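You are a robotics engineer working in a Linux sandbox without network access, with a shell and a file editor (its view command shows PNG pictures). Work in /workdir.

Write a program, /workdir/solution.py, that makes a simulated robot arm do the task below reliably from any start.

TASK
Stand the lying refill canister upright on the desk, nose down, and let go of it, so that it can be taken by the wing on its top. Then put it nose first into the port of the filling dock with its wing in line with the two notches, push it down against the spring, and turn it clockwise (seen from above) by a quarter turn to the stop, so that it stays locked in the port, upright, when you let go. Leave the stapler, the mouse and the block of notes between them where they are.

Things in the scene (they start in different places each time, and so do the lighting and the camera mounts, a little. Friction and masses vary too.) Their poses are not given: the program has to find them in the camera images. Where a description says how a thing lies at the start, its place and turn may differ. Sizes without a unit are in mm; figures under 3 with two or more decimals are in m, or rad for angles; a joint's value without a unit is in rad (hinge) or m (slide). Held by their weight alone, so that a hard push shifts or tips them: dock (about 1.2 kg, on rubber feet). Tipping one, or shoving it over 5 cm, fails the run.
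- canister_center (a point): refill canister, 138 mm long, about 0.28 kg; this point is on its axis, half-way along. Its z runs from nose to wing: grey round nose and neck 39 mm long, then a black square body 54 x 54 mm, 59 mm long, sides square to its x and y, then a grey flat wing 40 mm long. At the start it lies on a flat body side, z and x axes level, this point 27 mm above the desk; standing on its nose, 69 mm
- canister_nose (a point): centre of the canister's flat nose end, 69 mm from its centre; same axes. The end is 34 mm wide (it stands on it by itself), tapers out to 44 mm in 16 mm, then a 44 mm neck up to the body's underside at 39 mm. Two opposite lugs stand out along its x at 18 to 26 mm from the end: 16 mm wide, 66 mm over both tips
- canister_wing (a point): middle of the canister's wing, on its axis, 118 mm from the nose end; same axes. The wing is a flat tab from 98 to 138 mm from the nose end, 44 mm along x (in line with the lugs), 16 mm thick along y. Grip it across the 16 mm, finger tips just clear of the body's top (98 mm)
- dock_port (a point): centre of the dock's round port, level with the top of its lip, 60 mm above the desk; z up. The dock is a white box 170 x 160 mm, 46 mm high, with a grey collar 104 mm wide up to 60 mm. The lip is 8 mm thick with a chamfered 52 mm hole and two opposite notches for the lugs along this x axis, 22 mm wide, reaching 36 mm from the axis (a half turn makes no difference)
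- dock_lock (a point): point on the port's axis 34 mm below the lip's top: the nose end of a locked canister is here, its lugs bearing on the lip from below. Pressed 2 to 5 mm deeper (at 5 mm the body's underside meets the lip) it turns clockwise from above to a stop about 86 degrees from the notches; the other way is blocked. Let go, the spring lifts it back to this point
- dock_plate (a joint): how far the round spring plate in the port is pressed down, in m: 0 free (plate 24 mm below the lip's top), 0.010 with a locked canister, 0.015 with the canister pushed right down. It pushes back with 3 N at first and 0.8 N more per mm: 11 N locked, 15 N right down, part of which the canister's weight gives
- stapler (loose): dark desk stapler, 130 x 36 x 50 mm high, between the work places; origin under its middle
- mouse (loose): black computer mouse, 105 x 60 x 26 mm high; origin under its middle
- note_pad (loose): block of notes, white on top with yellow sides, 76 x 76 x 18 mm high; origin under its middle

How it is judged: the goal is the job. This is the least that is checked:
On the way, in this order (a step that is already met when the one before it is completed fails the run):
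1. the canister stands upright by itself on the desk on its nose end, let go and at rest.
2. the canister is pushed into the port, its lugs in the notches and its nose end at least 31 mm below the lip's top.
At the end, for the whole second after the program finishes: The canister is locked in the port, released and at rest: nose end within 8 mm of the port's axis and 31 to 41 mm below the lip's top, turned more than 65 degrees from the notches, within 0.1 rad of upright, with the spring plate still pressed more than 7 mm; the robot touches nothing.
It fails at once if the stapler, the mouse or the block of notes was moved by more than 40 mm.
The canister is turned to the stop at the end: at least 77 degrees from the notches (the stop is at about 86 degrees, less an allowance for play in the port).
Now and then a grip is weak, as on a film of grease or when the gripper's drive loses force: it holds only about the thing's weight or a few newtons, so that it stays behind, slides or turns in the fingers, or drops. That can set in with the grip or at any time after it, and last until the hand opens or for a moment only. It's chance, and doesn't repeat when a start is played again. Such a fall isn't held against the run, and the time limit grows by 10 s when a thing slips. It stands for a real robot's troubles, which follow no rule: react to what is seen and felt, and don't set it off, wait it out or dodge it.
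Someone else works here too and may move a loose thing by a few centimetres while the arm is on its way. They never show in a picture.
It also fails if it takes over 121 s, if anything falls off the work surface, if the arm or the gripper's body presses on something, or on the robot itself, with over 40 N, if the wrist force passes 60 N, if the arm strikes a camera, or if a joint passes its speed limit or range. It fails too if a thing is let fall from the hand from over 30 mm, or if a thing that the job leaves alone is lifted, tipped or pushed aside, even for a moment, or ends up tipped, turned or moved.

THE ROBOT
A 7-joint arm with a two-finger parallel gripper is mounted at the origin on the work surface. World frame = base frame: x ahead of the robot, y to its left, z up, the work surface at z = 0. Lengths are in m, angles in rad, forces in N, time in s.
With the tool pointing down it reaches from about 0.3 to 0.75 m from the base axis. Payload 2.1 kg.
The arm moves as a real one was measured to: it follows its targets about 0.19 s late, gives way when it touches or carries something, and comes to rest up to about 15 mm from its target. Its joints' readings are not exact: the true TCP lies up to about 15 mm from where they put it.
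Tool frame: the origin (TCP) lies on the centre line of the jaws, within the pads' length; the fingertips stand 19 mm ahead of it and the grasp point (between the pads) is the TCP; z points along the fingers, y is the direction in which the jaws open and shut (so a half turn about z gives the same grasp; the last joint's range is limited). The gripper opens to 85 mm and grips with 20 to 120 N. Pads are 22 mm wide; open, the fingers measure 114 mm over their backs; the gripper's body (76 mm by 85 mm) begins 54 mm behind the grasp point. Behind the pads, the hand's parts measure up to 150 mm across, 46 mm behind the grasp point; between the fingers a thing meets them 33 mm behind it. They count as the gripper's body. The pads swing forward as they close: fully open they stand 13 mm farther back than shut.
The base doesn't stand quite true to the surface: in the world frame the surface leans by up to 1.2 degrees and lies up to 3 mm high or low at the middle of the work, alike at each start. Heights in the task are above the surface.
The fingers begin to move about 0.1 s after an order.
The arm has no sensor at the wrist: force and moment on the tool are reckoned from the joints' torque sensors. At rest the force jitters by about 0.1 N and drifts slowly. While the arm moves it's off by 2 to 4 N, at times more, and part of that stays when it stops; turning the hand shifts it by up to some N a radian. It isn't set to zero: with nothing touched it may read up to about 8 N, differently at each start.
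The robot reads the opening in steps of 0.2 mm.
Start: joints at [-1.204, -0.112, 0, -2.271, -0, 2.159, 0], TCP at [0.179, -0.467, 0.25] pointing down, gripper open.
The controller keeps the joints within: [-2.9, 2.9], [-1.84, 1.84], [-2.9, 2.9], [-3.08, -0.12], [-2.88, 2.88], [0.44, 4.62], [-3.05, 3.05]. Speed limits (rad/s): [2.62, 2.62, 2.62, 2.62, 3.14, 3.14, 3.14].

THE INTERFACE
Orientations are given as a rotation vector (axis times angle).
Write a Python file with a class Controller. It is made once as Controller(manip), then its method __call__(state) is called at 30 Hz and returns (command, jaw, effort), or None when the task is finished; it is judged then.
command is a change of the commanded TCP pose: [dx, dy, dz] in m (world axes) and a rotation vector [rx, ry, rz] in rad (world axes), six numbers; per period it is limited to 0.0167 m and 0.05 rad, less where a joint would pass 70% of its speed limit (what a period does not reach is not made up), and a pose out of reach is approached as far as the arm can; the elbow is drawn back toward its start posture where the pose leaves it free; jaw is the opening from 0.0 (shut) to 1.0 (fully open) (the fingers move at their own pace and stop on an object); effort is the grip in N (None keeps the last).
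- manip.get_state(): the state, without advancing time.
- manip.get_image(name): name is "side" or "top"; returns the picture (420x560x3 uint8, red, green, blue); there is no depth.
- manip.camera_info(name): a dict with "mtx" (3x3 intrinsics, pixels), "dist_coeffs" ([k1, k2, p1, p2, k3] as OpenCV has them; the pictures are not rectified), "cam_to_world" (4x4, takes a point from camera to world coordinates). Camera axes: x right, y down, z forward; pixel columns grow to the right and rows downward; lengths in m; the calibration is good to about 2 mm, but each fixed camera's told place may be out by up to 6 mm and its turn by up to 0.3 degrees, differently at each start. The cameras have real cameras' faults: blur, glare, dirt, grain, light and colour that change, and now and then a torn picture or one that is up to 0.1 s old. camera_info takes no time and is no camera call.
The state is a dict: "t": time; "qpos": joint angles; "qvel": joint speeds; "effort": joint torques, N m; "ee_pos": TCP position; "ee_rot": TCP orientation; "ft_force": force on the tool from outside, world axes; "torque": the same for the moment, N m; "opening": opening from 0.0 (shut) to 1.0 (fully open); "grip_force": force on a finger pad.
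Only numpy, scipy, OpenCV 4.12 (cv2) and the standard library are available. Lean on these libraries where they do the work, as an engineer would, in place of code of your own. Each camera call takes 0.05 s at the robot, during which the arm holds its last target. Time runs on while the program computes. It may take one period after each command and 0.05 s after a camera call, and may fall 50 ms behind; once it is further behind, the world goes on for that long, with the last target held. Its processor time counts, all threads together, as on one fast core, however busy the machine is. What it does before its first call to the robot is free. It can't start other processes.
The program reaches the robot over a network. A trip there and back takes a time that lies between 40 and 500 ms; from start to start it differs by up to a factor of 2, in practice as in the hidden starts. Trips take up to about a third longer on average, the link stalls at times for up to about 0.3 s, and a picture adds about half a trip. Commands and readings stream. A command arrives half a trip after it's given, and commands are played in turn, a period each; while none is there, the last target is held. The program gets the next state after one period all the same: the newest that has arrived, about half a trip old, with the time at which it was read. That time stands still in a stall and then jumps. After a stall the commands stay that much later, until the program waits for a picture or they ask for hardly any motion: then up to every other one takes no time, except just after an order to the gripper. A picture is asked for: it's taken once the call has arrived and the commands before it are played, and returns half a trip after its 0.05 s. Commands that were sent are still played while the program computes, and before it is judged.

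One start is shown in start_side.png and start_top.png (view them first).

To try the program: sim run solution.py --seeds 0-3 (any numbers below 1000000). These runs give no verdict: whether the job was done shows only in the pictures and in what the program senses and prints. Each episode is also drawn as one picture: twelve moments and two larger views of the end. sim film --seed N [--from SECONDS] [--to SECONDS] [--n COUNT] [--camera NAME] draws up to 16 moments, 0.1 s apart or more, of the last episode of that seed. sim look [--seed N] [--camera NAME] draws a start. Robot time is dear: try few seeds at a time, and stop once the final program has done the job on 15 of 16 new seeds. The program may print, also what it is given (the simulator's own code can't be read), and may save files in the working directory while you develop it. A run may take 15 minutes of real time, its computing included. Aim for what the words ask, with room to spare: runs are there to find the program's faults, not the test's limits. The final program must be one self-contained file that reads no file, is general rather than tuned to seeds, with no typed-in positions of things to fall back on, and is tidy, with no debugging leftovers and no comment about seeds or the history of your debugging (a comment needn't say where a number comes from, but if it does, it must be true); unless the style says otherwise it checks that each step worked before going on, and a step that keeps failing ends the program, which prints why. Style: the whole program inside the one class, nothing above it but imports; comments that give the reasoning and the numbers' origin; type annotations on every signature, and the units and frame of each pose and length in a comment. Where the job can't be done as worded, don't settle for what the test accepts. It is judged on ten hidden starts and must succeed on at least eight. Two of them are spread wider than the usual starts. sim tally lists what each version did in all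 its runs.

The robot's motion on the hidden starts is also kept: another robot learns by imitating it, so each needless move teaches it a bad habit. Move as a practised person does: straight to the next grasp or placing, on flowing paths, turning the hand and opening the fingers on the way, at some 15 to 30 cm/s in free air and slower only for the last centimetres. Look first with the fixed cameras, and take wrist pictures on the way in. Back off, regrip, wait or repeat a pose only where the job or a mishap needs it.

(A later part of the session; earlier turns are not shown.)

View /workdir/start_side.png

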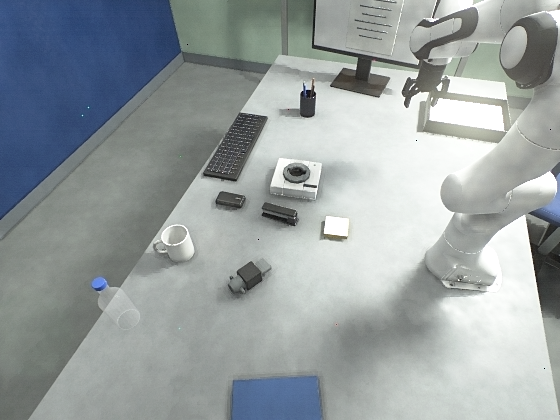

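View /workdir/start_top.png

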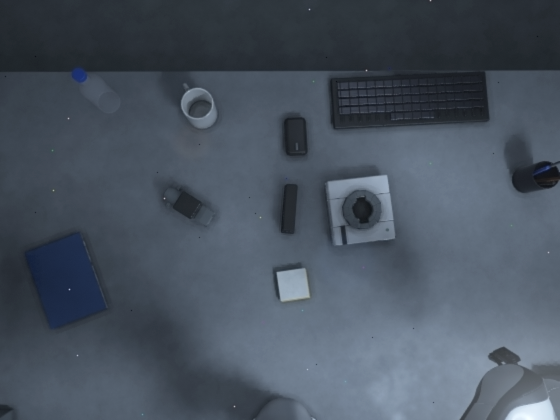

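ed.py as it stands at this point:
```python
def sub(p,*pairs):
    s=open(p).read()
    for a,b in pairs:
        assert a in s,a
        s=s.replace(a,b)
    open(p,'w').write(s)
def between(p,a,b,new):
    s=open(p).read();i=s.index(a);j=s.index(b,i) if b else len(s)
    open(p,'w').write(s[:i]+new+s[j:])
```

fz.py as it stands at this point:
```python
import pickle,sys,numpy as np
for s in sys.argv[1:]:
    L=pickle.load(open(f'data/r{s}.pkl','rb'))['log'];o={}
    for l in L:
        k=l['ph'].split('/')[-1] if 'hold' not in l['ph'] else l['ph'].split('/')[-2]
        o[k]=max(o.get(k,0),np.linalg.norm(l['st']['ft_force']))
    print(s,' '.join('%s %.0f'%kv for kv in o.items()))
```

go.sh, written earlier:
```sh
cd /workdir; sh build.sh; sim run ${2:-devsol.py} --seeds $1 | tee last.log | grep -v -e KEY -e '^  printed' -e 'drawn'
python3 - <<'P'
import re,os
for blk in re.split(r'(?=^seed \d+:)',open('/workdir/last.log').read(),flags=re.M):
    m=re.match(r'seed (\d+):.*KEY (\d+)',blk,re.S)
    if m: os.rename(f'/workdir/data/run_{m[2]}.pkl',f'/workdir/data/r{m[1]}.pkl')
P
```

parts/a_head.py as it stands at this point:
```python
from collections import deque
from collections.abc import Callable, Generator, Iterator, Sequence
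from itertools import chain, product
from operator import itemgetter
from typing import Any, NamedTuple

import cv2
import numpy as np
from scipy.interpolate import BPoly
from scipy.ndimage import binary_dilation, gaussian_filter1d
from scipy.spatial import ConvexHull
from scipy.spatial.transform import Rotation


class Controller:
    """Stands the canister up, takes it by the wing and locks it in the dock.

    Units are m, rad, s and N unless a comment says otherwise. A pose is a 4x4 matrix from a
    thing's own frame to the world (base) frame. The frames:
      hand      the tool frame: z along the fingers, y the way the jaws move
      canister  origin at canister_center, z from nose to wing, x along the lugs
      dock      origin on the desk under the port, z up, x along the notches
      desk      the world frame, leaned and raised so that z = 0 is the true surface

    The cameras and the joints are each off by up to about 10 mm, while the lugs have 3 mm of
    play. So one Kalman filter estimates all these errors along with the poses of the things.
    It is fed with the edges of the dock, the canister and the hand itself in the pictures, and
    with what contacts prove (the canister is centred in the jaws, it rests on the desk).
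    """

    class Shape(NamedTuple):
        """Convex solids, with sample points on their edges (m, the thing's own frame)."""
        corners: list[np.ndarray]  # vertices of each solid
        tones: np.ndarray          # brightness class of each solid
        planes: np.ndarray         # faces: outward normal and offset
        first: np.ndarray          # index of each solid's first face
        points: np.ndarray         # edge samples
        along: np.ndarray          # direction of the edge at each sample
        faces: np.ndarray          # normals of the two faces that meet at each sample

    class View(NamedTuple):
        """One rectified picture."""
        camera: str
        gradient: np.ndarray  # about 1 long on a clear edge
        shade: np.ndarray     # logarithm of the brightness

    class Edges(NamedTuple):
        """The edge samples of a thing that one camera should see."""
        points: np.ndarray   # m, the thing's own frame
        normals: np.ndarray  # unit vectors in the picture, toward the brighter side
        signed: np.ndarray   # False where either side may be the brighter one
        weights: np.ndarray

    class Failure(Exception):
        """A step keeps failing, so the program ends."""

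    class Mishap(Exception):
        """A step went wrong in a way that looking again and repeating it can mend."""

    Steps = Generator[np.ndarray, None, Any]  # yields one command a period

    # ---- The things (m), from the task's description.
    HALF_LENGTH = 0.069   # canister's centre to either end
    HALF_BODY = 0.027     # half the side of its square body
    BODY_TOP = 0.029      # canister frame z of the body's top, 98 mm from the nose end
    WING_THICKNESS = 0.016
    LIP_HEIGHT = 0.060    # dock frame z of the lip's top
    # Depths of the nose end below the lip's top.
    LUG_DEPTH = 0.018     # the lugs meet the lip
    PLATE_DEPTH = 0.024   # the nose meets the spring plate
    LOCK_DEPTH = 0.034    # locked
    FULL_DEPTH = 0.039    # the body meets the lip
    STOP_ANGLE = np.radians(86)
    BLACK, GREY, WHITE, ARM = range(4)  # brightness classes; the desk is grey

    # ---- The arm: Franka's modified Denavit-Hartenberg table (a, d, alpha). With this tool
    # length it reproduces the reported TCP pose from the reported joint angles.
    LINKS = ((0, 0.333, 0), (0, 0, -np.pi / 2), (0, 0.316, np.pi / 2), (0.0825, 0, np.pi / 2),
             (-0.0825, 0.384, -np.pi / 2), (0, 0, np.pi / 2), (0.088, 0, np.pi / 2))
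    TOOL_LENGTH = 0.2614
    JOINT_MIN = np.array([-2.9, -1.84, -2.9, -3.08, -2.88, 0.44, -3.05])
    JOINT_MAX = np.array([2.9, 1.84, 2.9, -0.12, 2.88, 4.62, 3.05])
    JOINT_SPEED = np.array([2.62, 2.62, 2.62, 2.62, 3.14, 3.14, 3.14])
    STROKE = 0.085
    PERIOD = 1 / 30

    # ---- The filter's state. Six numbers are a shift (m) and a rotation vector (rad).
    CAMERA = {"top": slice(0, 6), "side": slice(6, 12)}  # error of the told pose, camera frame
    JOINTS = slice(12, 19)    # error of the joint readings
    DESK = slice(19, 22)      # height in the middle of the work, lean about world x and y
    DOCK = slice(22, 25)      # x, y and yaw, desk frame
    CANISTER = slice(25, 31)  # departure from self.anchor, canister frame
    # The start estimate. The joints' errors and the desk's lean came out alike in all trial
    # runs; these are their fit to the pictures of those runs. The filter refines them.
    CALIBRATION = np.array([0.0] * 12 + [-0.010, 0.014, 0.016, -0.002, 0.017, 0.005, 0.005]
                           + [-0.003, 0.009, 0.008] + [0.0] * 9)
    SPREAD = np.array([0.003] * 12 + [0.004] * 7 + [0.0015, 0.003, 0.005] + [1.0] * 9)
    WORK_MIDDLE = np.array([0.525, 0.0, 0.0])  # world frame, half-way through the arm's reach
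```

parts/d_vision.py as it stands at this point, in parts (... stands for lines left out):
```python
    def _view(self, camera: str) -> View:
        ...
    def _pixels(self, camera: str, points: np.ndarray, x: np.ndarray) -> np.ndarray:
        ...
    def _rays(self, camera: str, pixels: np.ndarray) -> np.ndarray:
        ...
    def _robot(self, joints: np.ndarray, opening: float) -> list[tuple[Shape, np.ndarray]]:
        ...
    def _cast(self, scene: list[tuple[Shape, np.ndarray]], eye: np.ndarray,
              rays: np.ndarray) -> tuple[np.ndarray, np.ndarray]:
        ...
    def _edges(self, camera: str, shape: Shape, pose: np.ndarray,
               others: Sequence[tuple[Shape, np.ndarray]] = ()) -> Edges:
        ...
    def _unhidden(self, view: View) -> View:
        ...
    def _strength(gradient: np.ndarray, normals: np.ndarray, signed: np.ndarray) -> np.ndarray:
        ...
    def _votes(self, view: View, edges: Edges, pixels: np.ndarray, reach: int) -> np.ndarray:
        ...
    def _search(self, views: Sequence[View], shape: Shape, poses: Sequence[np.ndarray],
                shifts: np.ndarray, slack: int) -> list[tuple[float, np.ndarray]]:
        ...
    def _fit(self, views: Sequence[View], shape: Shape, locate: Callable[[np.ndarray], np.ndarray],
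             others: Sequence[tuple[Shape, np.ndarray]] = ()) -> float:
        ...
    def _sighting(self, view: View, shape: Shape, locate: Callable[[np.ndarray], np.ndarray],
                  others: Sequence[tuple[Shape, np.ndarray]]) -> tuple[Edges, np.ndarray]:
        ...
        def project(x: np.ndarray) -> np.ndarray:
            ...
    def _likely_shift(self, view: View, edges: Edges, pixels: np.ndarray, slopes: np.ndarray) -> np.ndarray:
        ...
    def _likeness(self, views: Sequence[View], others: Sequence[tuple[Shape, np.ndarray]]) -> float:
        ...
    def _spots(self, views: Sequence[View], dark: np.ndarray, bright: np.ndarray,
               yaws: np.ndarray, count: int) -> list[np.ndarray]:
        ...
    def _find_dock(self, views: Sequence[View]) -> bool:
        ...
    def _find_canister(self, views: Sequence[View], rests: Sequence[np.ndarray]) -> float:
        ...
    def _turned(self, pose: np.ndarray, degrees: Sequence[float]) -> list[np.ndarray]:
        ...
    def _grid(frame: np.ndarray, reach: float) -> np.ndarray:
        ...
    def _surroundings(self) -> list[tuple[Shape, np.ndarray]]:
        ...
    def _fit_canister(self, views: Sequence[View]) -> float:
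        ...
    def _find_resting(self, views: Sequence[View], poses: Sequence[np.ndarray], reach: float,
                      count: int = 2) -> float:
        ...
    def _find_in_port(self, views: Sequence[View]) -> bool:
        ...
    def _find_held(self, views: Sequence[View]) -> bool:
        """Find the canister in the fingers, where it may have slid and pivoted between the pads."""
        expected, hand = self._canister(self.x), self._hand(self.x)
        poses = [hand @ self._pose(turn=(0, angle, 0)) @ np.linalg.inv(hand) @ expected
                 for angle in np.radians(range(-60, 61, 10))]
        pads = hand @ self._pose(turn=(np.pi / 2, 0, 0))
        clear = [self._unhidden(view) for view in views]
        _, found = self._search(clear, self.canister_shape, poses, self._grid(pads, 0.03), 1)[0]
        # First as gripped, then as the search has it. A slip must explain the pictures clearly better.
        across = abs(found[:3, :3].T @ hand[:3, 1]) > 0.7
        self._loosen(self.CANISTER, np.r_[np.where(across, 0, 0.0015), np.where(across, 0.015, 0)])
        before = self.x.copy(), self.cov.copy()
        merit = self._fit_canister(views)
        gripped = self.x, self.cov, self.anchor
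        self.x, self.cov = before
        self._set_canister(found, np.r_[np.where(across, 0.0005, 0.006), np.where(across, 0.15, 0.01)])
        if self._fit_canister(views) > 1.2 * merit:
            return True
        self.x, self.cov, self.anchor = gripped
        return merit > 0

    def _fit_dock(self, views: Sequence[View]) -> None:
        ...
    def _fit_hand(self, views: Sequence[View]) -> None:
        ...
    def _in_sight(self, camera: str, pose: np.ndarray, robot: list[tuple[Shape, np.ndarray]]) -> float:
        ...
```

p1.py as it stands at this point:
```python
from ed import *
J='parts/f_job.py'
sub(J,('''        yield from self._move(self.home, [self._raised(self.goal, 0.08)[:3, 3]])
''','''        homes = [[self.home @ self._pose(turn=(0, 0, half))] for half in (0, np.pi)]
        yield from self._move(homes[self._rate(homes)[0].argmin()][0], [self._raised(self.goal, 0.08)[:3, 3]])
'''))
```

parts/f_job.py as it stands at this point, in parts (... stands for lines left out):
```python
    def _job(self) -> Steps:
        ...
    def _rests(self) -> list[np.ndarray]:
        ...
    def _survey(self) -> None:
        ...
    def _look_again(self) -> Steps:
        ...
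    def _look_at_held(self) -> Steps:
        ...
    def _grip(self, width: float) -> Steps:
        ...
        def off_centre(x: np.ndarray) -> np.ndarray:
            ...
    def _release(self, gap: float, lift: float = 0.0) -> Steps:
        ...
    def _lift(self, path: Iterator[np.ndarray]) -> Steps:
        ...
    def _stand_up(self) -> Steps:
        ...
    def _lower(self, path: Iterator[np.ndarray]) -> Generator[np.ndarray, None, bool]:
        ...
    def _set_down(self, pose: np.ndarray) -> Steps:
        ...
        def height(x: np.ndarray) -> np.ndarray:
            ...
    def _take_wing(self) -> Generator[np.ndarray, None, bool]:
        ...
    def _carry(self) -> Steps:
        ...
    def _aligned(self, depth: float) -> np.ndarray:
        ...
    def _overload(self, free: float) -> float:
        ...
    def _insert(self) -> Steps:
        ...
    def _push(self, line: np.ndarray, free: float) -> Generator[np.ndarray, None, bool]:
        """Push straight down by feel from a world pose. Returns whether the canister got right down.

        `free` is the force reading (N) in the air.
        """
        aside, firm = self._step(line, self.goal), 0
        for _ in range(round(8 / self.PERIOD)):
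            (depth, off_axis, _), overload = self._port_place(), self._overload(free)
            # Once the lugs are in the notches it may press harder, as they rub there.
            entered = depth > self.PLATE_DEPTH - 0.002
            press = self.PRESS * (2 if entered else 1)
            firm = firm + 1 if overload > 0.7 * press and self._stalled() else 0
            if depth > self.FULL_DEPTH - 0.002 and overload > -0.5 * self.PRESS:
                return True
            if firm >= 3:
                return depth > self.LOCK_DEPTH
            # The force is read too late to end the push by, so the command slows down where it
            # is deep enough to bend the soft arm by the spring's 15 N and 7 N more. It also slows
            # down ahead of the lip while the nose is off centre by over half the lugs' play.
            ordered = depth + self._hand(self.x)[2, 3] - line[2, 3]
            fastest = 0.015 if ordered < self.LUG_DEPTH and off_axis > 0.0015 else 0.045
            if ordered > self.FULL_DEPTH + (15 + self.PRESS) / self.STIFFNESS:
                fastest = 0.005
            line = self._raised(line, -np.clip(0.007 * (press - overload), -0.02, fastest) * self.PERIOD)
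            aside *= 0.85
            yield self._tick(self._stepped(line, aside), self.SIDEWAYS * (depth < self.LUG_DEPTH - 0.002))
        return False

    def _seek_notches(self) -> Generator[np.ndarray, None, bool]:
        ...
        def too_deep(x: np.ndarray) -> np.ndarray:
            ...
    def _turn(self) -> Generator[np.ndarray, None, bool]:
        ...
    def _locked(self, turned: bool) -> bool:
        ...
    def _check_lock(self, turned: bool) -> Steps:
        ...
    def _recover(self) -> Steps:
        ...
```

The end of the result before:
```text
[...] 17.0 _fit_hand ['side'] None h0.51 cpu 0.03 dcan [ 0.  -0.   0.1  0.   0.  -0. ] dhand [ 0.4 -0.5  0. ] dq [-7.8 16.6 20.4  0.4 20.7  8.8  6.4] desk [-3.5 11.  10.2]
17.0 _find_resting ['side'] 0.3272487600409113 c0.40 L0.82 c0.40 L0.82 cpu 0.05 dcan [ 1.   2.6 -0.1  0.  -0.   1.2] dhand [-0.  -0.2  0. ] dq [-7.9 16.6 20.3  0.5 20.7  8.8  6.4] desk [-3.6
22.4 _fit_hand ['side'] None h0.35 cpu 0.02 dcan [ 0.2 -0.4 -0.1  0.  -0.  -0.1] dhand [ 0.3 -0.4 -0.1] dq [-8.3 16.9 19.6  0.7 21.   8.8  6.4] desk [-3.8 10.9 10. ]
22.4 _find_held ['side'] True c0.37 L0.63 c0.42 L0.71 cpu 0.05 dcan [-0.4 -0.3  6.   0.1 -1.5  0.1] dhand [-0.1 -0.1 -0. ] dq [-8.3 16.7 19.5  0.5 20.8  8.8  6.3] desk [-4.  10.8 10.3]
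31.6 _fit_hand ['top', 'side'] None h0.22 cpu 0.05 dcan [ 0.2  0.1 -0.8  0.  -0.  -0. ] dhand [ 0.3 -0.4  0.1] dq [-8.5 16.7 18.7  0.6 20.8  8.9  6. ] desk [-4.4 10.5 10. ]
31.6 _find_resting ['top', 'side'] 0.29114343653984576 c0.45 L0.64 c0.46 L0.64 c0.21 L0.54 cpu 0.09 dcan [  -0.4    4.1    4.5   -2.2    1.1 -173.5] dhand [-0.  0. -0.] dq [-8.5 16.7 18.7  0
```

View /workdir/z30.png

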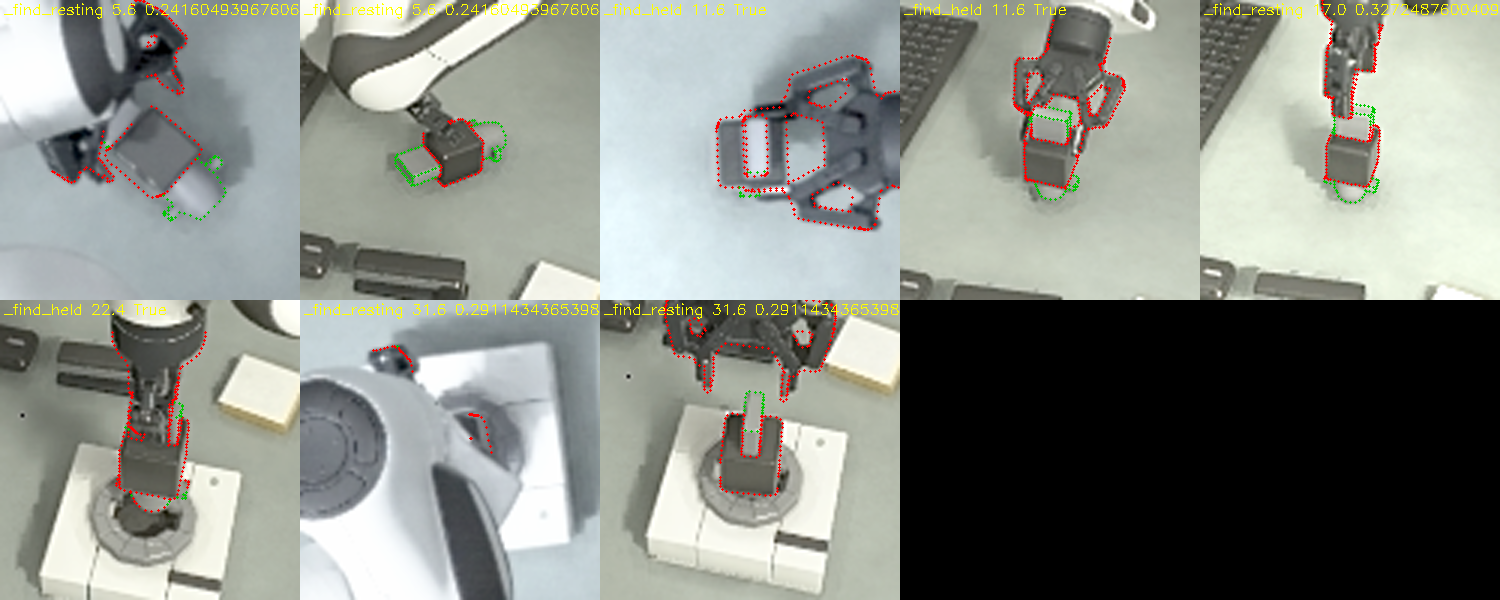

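```bash
cd /workdir && cat t13.py t14.py; ls data/r*
```

```text
from dev import *
import glob
from solution import Controller as C
c=C(load(0));OUT=[]
def measure(run,kind,view,shape,pose,others,st):
    x0=c.x.copy();c.x=np.r_[x0[:31],np.zeros(6)];S=np.r_[np.full(31,1e-6),[.006]*3,[.02]*3];c.cov=np.diag(S**2)
    loc=lambda x:c._stepped(pose,x[31:])
    f=c._fit([view],shape,loc,others)
    if f>.22:
        Lp=np.linalg.inv(c.cov[31:,31:]);L=Lp-np.diag(S[31:]**-2.);b=Lp@c.x[31:]
        w,U=np.linalg.eigh(L);w=np.maximum(w,1e-3);A=np.sqrt(w)[:,None]*U.T;y=U.T@b/np.sqrt(w)
        OUT.append(dict(run=run,kind=kind,cam=view.camera,A=A,y=y,pose=pose,camT=c._camera(view.camera,c.x),told=c.cameras[view.camera]['cam_to_world'],st=st,f=f))
    c.x=x0
for f in sorted(glob.glob('data/r[0-9]*.pkl')):
    d=pickle.load(open(f,'rb'));c.cameras=d['info'];n=0
    for i,e in enumerate(d['ev']):
        if e['n']!='_fit_hand':continue
        n+=1
        if n>8:break
        pics=d['pics'][e['npic']-len(e['cams']):e['npic']]
        nx=d['ev'][i+1] if n>1 and i+1<len(d['ev']) else e
        for cam,im,st in pics:
            c.manip=Fake(d['info'],{cam:im},st);v=c._view(cam);c.x=nx['post'][0].copy();c.anchor=nx['post'][2];c.carrier=getattr(c,nx['post'][3])
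            (hs,H),*o=c._surroundings();P=c._canister(c.x)
            measure(f,'hand',v,hs,H,o+[(c.canister_shape,P)],st)
            if n==1:
                measure(f,'dock',v,c.dock_shape,c._dock(c.x),[],st);measure(f,'can',v,c.canister_shape,P,[],st)
for f in('data/e1_482897.pkl','data/e1_455052.pkl'):
    d=pickle.load(open(f,'rb'));m=Fake(d['info'],d['pics'][0],d['pics'][0]['st']);c=C(m);c._survey()
    for n,p in enumerate(d['pics']):
        m.im=p;m.st=p['st'];vs=[c._view(k) for k in('top','side')];c._fit_hand(vs);cov=c.cov
        for v in vs:
            (hs,H),*o=c._surroundings();measure(f,'hand',v,hs,H,o,m.st)
            if n==0: measure(f,'dock',v,c.dock_shape,c._dock(c.x),[],m.st);measure(f,'can',v,c.canister_shape,c._canister(c.x),[],m.st)
        c.cov=cov
for s in range(18):
    if s in(3,4,13,16,7):continue
    m=load(s);c.manip=m;c.cameras=m.info;c._survey()
    for v in [c._view(k) for k in('top','side')]:
        (hs,H),*o=c._surroundings();f='s%d'%s
        measure(f,'hand',v,hs,H,o,m.st);measure(f,'dock',v,c.dock_shape,c._dock(c.x),[],m.st);measure(f,'can',v,c.canister_shape,c._canister(c.x),[],m.st)
pickle.dump(OUT,open('data/meas.pkl','wb'));print(len(OUT))
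from dev import *
from solution import Controller as C
M=pickle.load(open('data/meas.pkl','rb'));np.set_printoptions(precision=1)
def solve(shared=True,perrun=0.,comp=0.,sign=0.,tool=0.,harm=0,verbose=False):
    idx={};pri=[]
    def P(k,s):
        if k not in idx: idx[k]=np.arange(len(pri),len(pri)+len(s));pri.extend(s)
        return idx[k]
    rows=[]
    for m in M:
        st=m['st'];q=st['qpos'];terms=[]
        if m['kind']=='hand':
            L=C._links(q);T=L[7];a=L[:7,:3,2];J=np.c_[np.cross(a,T[:3,3]-L[:7,:3,3]),a].T
            if shared: terms.append((P('dq',[.01]*7),J))
            if perrun: terms.append((P(('dq',m['run']),[perrun]*7),J))
            if comp: terms.append((P('comp',list(comp/np.array([3,30,10,20,2,3,.3]))),J*st['effort']))
            if sign: terms.append((P('sign',[sign]*7),J*np.tanh(st['effort']/1.)))
            if harm: terms+= [(P('sin',[harm]*7),J*np.sin(q)),(P('cos',[harm]*7),J*np.cos(q))]
            if tool: terms.append((P('tool',[tool]*3+[tool*3]*3),np.kron(np.eye(2),T[:3,:3])))
        else:
            key=(m['run'],m['kind']);T=solve.first.setdefault(key,m['pose']).copy()
            z=.027*(m['kind']=='can');T[2,3]=z
            T[:3,:3]=C._pose(turn=(0,0,np.arctan2(T[1,0],T[0,0])))[:3,:3]@(C._pose(turn=(np.pi/2,0,0))[:3,:3] if z else np.eye(3))
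            terms.append((P(key,[1,1,1]),np.eye(6)[:,[0,1,5]]))
            D=np.zeros((6,3));D[2]=(1,T[1,3],-(T[0,3]-.525));D[3,1]=D[4,2]=1
            terms.append((P('desk',[.003,.012,.012]),D))
        # apparent pose in the camera frame used for the measurement
        K=m['camT']@np.linalg.inv(m['told']);r0=C._step(m['pose'],K@T)
        Rc=m['told'][:3,:3];lv=T[:3,3]-m['told'][:3,3];X=np.array([[0,-lv[2],lv[1]],[lv[2],0,-lv[0]],[-lv[1],lv[0],0]])
        B=-np.block([[Rc,-X@Rc],[np.zeros((3,3)),Rc]])
        terms+=[(P((m['run'],m['cam']),[.0025]*3+[.002]*3),B),(P(m['cam'],[.0012]*3+[.0012]*3),B)]
        rows.append(([(i,m['A']@G) for i,G in terms],m['y']-m['A']@r0))
    A=np.zeros((6*len(rows),len(pri)));y=np.concatenate([r[1] for r in rows])
    for k,(t,_) in enumerate(rows):
        for i,G in t: A[6*k:6*k+6,i]+=G
    pri=np.array(pri);H=A.T@A+np.diag(pri**-2.);x=np.linalg.solve(H,A.T@y);r=(y-A@x).reshape(-1,6);sd=np.sqrt(np.diag(np.linalg.inv(H)))
    ev=(r**2).sum()+((x/pri)**2).sum()+np.linalg.slogdet(H)[1]+2*np.log(pri).sum()
    print(dict(shared=shared,perrun=perrun,comp=comp,sign=sign,tool=tool,harm=harm),'evid %.0f'%ev,'chi',{k:round(float(np.mean([(a**2).sum() for a,m in zip(r,M) if m['kind']==k])),1) for k in('hand','dock','can')})
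    for k in idx:
        if isinstance(k,str) and (verbose or k not in('top','side','desk')): print('    ',k,x[idx[k]]*1e3*(np.array([3,30,10,20,2,3,.3]) if k=='comp' else 1),'+-',sd[idx[k]]*1e3*(np.array([3,30,10,20,2,3,.3]) if k=='comp' else 1))
        elif verbose and k[0]=='dq' and 'data' in k[1]: print('    ',k,x[idx[k]]*1e3)
solve.first={}
solve();solve(False,.007);solve(True,.002);solve(comp=.01);solve(sign=.005);solve(tool=.003);solve(harm=.005);solve(True,.002,.01,0,.003,0,True);solve(True,.002,.01,.005,.003,.005)
data/r13.pkl
data/r16.pkl
data/r20.pkl
data/r21.pkl
data/r22.pkl
data/r23.pkl
data/r24.pkl
data/r25.pkl
data/r26.pkl
data/r27.pkl
data/r28.pkl
data/r29.pkl
data/r3.pkl
data/r30.pkl
data/r4.pkl
```

```bash
cd /workdir && python3 t13.py && sed -i '$d' t14.py && echo "solve(verbose=True);solve(True,.001);solve(True,.002,verbose=True);solve(True,.004);solve(comp=.01);solve(tool=.003);solve(True,.001,tool=.003)" >> t14.py && python3 t14.py
```

```text
303
{'shared': True, 'perrun': 0.0, 'comp': 0.0, 'sign': 0.0, 'tool': 0.0, 'harm': 0} evid 3858 chi {'hand': 2.6, 'dock': 3.0, 'can': 1.0}
     dq [-3.6 15.3  9.4  0.3 21.   5.1  2.7] +- [2.1 1.4 2.  1.  1.1 0.9 2.3]
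     top [-0.8 -1.5 -1.1  1.1  1.7 -0.1] +- [0.9 0.9 0.8 0.8 0.8 0.8]
     desk [-4.2 10.1  8.8] +- [0.7 1.2 2.5]
     side [-1.   0.6 -2.6 -0.2 -0.1  1. ] +- [0.8 0.8 0.7 0.7 0.7 0.8]
{'shared': True, 'perrun': 0.001, 'comp': 0.0, 'sign': 0.0, 'tool': 0.0, 'harm': 0} evid 3849 chi {'hand': 2.5, 'dock': 3.0, 'can': 1.0}
     dq [-3.3 15.5  9.2  0.4 20.8  5.3  2.9] +- [2.1 1.5 2.1 1.  1.1 0.9 2.4]
{'shared': True, 'perrun': 0.002, 'comp': 0.0, 'sign': 0.0, 'tool': 0.0, 'harm': 0} evid 3849 chi {'hand': 2.3, 'dock': 3.0, 'can': 1.0}
     dq [-3.2 15.6  9.2  0.2 20.6  5.8  3.1] +- [2.2 1.6 2.2 1.1 1.2 1.1 2.4]
     ('dq', 'data/r13.pkl') [ 0.3 -1.2 -0.4  1.5  0.6  1.8 -0.1]
     top [-0.8 -1.6 -1.1  1.1  1.6 -0.1] +- [0.9 0.9 0.8 0.8 0.8 0.8]
     desk [-4.3 10.1  8.9] +- [0.8 1.2 2.5]
     side [-1.1  0.6 -2.6 -0.3 -0.1  1. ] +- [0.8 0.8 0.7 0.8 0.7 0.8]
     ('dq', 'data/r16.pkl') [-0.7 -0.9 -1.1 -1.9 -1.8 -0.1 -0.4]
     ('dq', 'data/r20.pkl') [ 0.  -0.1 -0.3  1.6  2.2  2.   0.1]
     ('dq', 'data/r21.pkl') [ 0.5  0.1  1.3  1.1  2.5  1.  -0.1]
     ('dq', 'data/r22.pkl') [ 0.1 -0.1 -0.  -0.8 -1.3 -0.2 -0.5]
     ('dq', 'data/r23.pkl') [-0.9 -0.6 -1.2 -0.2 -0.3  0.9  0.1]
     ('dq', 'data/r24.pkl') [ 0.8  0.2  0.6 -1.2  0.1 -0.8  0.1]
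     ('dq', 'data/r25.pkl') [ 0.  -0.6  0.4  0.4 -0.7 -0.2 -0. ]
     ('dq', 'data/r26.pkl') [-1.4  1.1 -1.2 -0.9 -0.2 -0.6  0.2]
     ('dq', 'data/r27.pkl') [ 0.7  0.1  0.5  0.6  1.8 -0.4  0. ]
     ('dq', 'data/r28.pkl') [ 0.1  0.6 -0.4  0.7 -0.2 -1.9  0.1]
     ('dq', 'data/r29.pkl') [ 0.2  0.5  0.  -0.8 -1.1  1.2  0.1]
     ('dq', 'data/r3.pkl') [-0.8  2.6  0.2 -0.  -0.   1.  -0.1]
     ('dq', 'data/r30.pkl') [0.8 0.1 1.8 0.9 0.9 1.9 0.4]
     ('dq', 'data/r4.pkl') [-1.1 -0.6 -0.9 -1.9 -1.1 -1.2 -0.3]
     ('dq', 'data/e1_482897.pkl') [-0.5 -1.1 -0.5  1.6 -0.7 -1.3  0.1]
     ('dq', 'data/e1_455052.pkl') [ 0.9 -0.5  0.7  0.5 -0.5 -2.5  0. ]
{'shared': True, 'perrun': 0.004, 'comp': 0.0, 'sign': 0.0, 'tool': 0.0, 'harm': 0} evid 3873 chi {'hand': 2.1, 'dock': 3.0, 'can': 0.9}
     dq [-3.1 15.5  9.3 -0.5 20.5  6.6  3.2] +- [2.5 1.8 2.4 1.4 1.5 1.4 2.6]
{'shared': True, 'perrun': 0.0, 'comp': 0.01, 'sign': 0.0, 'tool': 0.0, 'harm': 0} evid 3854 chi {'hand': 2.5, 'dock': 3.0, 'can': 1.0}
     dq [-2.3 15.8  8.1 -1.2 23.7  5.6  2.9] +- [2.3 3.3 2.2 2.5 1.3 1.1 2.4]
     comp [ 0.8 -0.6 -0.1  2.7 -6.5 -5.  -2.2] +- [0.4 1.6 0.8 2.3 1.7 1.1 1.3]
{'shared': True, 'perrun': 0.0, 'comp': 0.0, 'sign': 0.0, 'tool': 0.003, 'harm': 0} evid 3863 chi {'hand': 2.5, 'dock': 3.1, 'can': 1.0}
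     dq [-2.6 17.8  8.6  1.1 21.3  2.6  1.8] +- [2.1 1.7 2.1 1.1 1.1 1.4 6.8]
     tool [ 0.   0.4 -1.1  1.1  2.7  1.5] +- [0.2 0.2 0.4 1.8 3.2 6.8]
{'shared': True, 'perrun': 0.001, 'comp': 0.0, 'sign': 0.0, 'tool': 0.003, 'harm': 0} evid 3854 chi {'hand': 2.4, 'dock': 3.0, 'can': 1.0}
     dq [-2.3 18.   8.4  1.2 21.1  2.8  1.9] +- [2.2 1.8 2.1 1.2 1.2 1.5 6.8]
     tool [-0.   0.4 -1.1  1.2  2.4  1.6] +- [0.2 0.2 0.4 1.8 3.2 6.8]
```

```bash
cd /workdir && cat > p1.py <<'EOF'
from ed import *
between('parts/a_head.py','    # The start estimate.','    WORK_MIDDLE','''    # The start estimate, in mm and mrad, and its standard deviation. The joints' errors, the
    # desk's lean and a part of the cameras' errors came out alike in all trial runs; these are
    # their joint fit to the pictures of those runs. The filter refines them at every look.
    CALIBRATION = np.array([-0.8, -1.6, -1.1, 1.1, 1.6, -0.1, -1.1, 0.6, -2.6, -0.3, -0.1, 1.0,
                            -3.2, 15.6, 9.2, 0.2, 20.6, 5.6, 3.0, -4.3, 10.1, 8.9] + [0] * 9) / 1000
    SPREAD = np.array([2.7] * 12 + [2.5] * 7 + [1.2, 2, 3] + [1000] * 9) / 1000
''')
sub('parts/d_vision.py',('''        # First as gripped, then as the search has it. A slip must explain the pictures clearly better.
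''','''        # First as gripped, then as the search has it. A slip must explain the pictures clearly
        # better, and it can't have gone upward.
'''),('''        if self._fit_canister(views) > 1.2 * merit:
''','''        if self._fit_canister(views) > 1.3 * merit and self._canister(self.x)[2, 3] < expected[2, 3] + 0.003:
'''))
sub('parts/f_job.py',('''            if firm >= 3:
                return depth > self.LOCK_DEPTH
''','''            if firm >= 3:  # on the lip, or right down if the depth is reckoned a little short
                return depth > self.FULL_DEPTH - 0.008
'''))
EOF
python3 p1.py; sh go.sh 30-33; python3 summ.py 30 31 32 33 | cut -c1-220; python3 fz.py 30 31 32 33; grep drawn last.log
```

```text
seed 30: ran (35.48 s, 1.62 s of it while the program computed)
  peaks (forces smoothed over 0.04 s; joint_speed as a share of its limit): {'wrist_N': 28.57, 'joint_speed': 0.51}
    Locked at 33.8 s; the cameras read a turn of 83 degrees.
seed 31: ran (31.4 s, 1.38 s of it while the program computed)
  peaks (forces smoothed over 0.04 s; joint_speed as a share of its limit): {'wrist_N': 19.09, 'joint_speed': 0.52}; upsets: ['canister was moved 18 mm at 4.1 s']
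    Locked at 29.9 s; the cameras read a turn of 81 degrees.
seed 32: ran (51.76 s, 2.27 s of it while the program computed)
  peaks (forces smoothed over 0.04 s; joint_speed as a share of its limit): {'wrist_N': 22.42, 'joint_speed': 0.51}
    At 23.4 s the grip went weak.
    At 32.3 s the grip went weak.
    Locked at 50.2 s; the cameras read a turn of 84 degrees.
seed 33: ran (34.11 s, 1.44 s of it while the program computed)
  peaks (forces smoothed over 0.04 s; joint_speed as a share of its limit): {'wrist_N': 14.39, 'joint_speed': 0.52}; upsets: ['canister was moved 18 mm at 4.5 s']
    Locked at 32.5 s; the cameras read a turn of 84 degrees.
4 run
30 delay 18 move 0.0 | reach 4.5 | grip 8.2 | [err [ 1.9  0.2 -2.1]] lift 9.0 | set_down 11.2 | release 14.3 | move 15.2 | reach 17.5 | grip 20.3 | [err [-1.5 -1.2  1.6]] lift 21.1 | insert 24.0 | turn 28.2 | release 30.
   off at depth -10,0,8,16,30: [2.3 1.4 0.8 0.5 2.2] t on lip 0.3 depth 36.6 off max 5.4 angle 88.8 tq 0.3
   resting 0.28105032991431333 c0.37 L0.76 c0.32 L0.75 c0.36 L0.77 c0.32 L0.75 c0.18 L0.59 c0.16 L0.61 dc 
   0.9 ts h0.47 dh[ 0.6 -0.4  0.9] 
   5.8 ts h0.38 dh[-0.1  1.3 -0.7] resting 0.24465630041313294 c0.35 L0.70 c0.34 L0.71 dc[ 0.3 -0.  -0.   0.   0.  -1. ] 
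   12.5 ts h0.40 dh[ 0.1 -1.   0.2] held True c0.36 L0.72 c0.37 L0.73 dc[-1.8 -2.  -0.9  0.  -0.  -0.1] 
   18.1 s h0.40 dh[ 0.1 -0.1 -0. ] resting 0.38226306258879467 c0.49 L0.78 c0.49 L0.77 dc[ 6.2  1.6 -0.1 -0.   0.  -1.4] 
   24.6 s h0.38 dh[-0.5  0.4 -0. ] held True c0.36 L0.62 c0.40 L0.70 dc[-0.  -0.4  1.3 -0.   0.1  0. ] 
   33.8 ts h0.32 dh[-0.1 -0.2 -0.1] resting 0.26059689576867096 c0.34 L0.77 c0.34 L0.77 c0.20 L0.53 dc[-2.1  2.9  3.  -0.   0.4  5.8] 
   dq [-2.7 16.2  9.8  0.5 22.8  8.1  3.3 -4.  10.2  9.6]
31 delay 15 move 0.0 | reach 5.1 | grip 7.7 | [err [ 2.9  2.9 -1.6]] lift 8.4 | set_down 10.5 | release 13.3 | move 14.2 | reach 16.8 | grip 18.5 | [err [-1.2 -0.3  2.9]] lift 19.2 | insert 21.8 | turn 25.4 | release 27.
   off at depth -10,0,8,16,30: [1.5 2.3 2.8 2.8 2.5] t on lip 0.2 depth 39.9 off max 3.0 angle 88.3 tq 1.4
   resting 0.21683892484448497 c0.29 L0.75 c0.24 L0.72 c0.16 L0.39 c0.15 L0.34 c0.22 L0.73 c0.28 L0.76 dc 
   0.7 ts h0.41 dh[ 0.6 -0.   0.3] 
   5.5 t h0.37 dh[ 0.2 -0.5 -0. ] resting 0.1333163217517735 c0.19 L0.70 c0.18 L0.70 dc[ 3.3 15.4  0.1 -0.  -0.  -1.3] 
   11.6 ts h0.27 dh[-0.1 -0.  -0.1] held True c0.32 L0.64 c0.37 L0.62 dc[ 0.1 -3.4 -3.6  0.4  0.  -0.1] 
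   17.2 s h0.32 dh[-0.1  0.2  0.1] resting 0.23156947878430073 c0.40 L0.57 c0.40 L0.58 dc[ 1.   4.3 -0.   0.  -0.   2.7] 
   22.2 s h0.17 dh[ 0.  -0.   0.1] held True c0.34 L0.57 c0.36 L0.60 dc[-1.1 -0.1  0.3 -0.  -0.  -0. ] 
   29.9 s h0.41 dh[0.1 0.  0.2] resting 0.19345162900555546 c0.28 L0.70 c0.27 L0.71 c0.21 L0.75 dc[-0.7  3.1  5.7  0.4  0.1  6.9] 
   dq [-2.9 16.1  9.   0.5 20.4  7.5  2.7 -3.4  9.4  8.5]
32 delay 15 move 0.0 | reach 5.0 | grip 8.3 | [err [ 2.5 -0.1  0.4]] lift 9.2 | set_down 11.4 | release 14.3 | move 15.1 | reach 17.4 | grip 19.7 | [err [-1.9 -0.5 -2.1]] lift 20.4 | recover 23.4 | move 25.1 | reach 26.9
   off at depth -10,0,8,16,30: [1.4 1.3 1.  0.4 0.4] t on lip 0.1 depth 38.3 off max 4.3 angle 88.1 tq 1.3
   resting 0.2912498533061685 c0.41 L0.71 c0.30 L0.72 c0.41 L0.72 c0.22 L0.74 c0.15 L0.38 c0.15 L0.41 dc 
   0.8 ts h0.43 dh[ 0.1  0.7 -0.9] 
   6.0 ts h0.50 dh[1.4 0.  1. ] resting 0.23378301480049413 c0.39 L0.59 c0.39 L0.60 dc[-0.1  0.5  0.1  0.  -0.   0.8] 
   12.5 ts h0.41 dh[-0.6 -0.4 -1. ] held True c0.30 L0.60 c0.32 L0.66 dc[-0.2  0.1  1.1  0.   0.1  0. ] 
   18.3 ts h0.29 dh[-0.1  0.2  0.2] resting 0.18017664725756938 c0.29 L0.61 c0.29 L0.61 dc[ 4.3  2.4  0.1  0.1 -0.   4.1] 
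   26.0 ts h0.29 dh[-0.1  0.1  0.2] resting 0.22400045036528318 c0.32 L0.69 c0.32 L0.68 dc[ 0.1 -1.1 -0.1  0.1  0.   3.7] 
   27.8 ts h0.36 dh[-0. -0.  0.] resting 0.21246916651416906 c0.31 L0.63 c0.32 L0.67 dc[ 0.2  0.1  0.2  0.   0.  -1.2] 
   34.9 ts h0.30 dh[-0.   0.1  0.1] resting 0.22428645706518238 c0.36 L0.62 c0.36 L0.61 dc[-0.9 -0.5  0.   0.1  0.   2.6] 
   36.7 ts h0.38 dh[-0.  0. -0.] resting 0.21815214327259422 c0.36 L0.59 c0.37 L0.59 dc[ 0.1 -0.1  0.2  0.   0.  -0.7] 
   42.1 s h0.35 dh[0.1 0.  0.1] held True c0.38 L0.59 c0.40 L0.60 dc[-0.3 -0.   0.5  0.   0.1  0. ] 
   50.2 s h0.47 dh[0.  0.  0.1] resting 0.23573079660996613 c0.38 L0.62 c0.37 L0.61 c0.19 L0.60 dc[0.3 0.1 4.2 0.1 0.3 3.7] 
   dq [-2.8 15.9 10.2  0.4 21.5  5.8  1.7 -3.7 11.5  9.4]
33 delay 18 move 0.0 | reach 5.5 | grip 7.7 | [err [0.3 4.5 3.5]] lift 8.5 | set_down 10.8 | release 13.8 | move 14.9 | reach 17.5 | grip 20.1 | [err [ 1.  -1.4  4.2]] lift 20.9 | insert 23.8 | turn 27.4 | release 29.8 |
   off at depth -10,0,8,16,30: [1.7 0.5 0.8 0.5 3.1] t on lip 0.1 depth 46.8 off max 11.3 angle 88.8 tq 1.2
   resting 0.27079059853699433 c0.36 L0.75 c0.29 L0.74 c0.18 L0.37 c0.17 L0.37 c0.13 L0.74 c0.14 L0.77 dc 
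   0.9 ts h0.43 dh[-1.  -0.  -0.5] 
   6.0 t h0.50 dh[-0.6  1.4  0.3] resting 0.3526698999665274 c0.43 L0.80 c0.44 L0.80 dc[19.4  2.5 -0.1 -0.   0.  -1.9] 
   11.8 ts h0.38 dh[ 0.6 -0.1  0.4] held True c0.35 L0.54 c0.38 L0.51 dc[ 0.8 -3.  -2.3  0.3  0.1 -0. ] 
   18.6 ts h0.40 dh[-0.   0.1  0.2] resting 0.22696875495213684 c0.34 L0.64 c0.34 L0.66 dc[ 1.   5.2  0.1  0.  -0.1  4.2] 
   24.4 s h0.30 dh[-0. -0.  0.] held True c0.35 L0.60 c0.36 L0.54 dc[-0.6  0.1  0.3 -0.   0.   0. ] 
   32.5 s h0.42 dh[ 0.  -0.   0.1] resting 0.1928687801644824 c0.32 L0.60 c0.31 L0.62 c0.31 L0.58 dc[-0.1  2.3 12.8  0.2 -0.3  3.3] 
   dq [-3.4 16.2  9.3  1.  22.1  6.5  2.8 -3.7 10.4  9.4]
30 move 10 look 9 reach 11 grip 26 lift 26 lower 9 release 33 insert 7 push 28 turn 35  5
31 move 11 look 10 reach 11 grip 11 lift 11 lower 11 release 22 insert 9 push 16 turn 21  5
32 move 6 look 5 reach 6 grip 17 lift 7 lower 10 release 47 recover 4 insert 4 push 14 turn 27  3
33 move 7 look 5 reach 6 grip 27 lift 6 lower 6 release 18 insert 6 push 14 turn 18  1
seed 30 drawn, picture: /workdir/pics/film_45_30.png
seed 31 drawn, picture: /workdir/pics/film_45_31.png
seed 32 drawn, picture: /workdir/pics/film_45_32.png
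seed 33 drawn, picture: /workdir/pics/film_45_33.png
```

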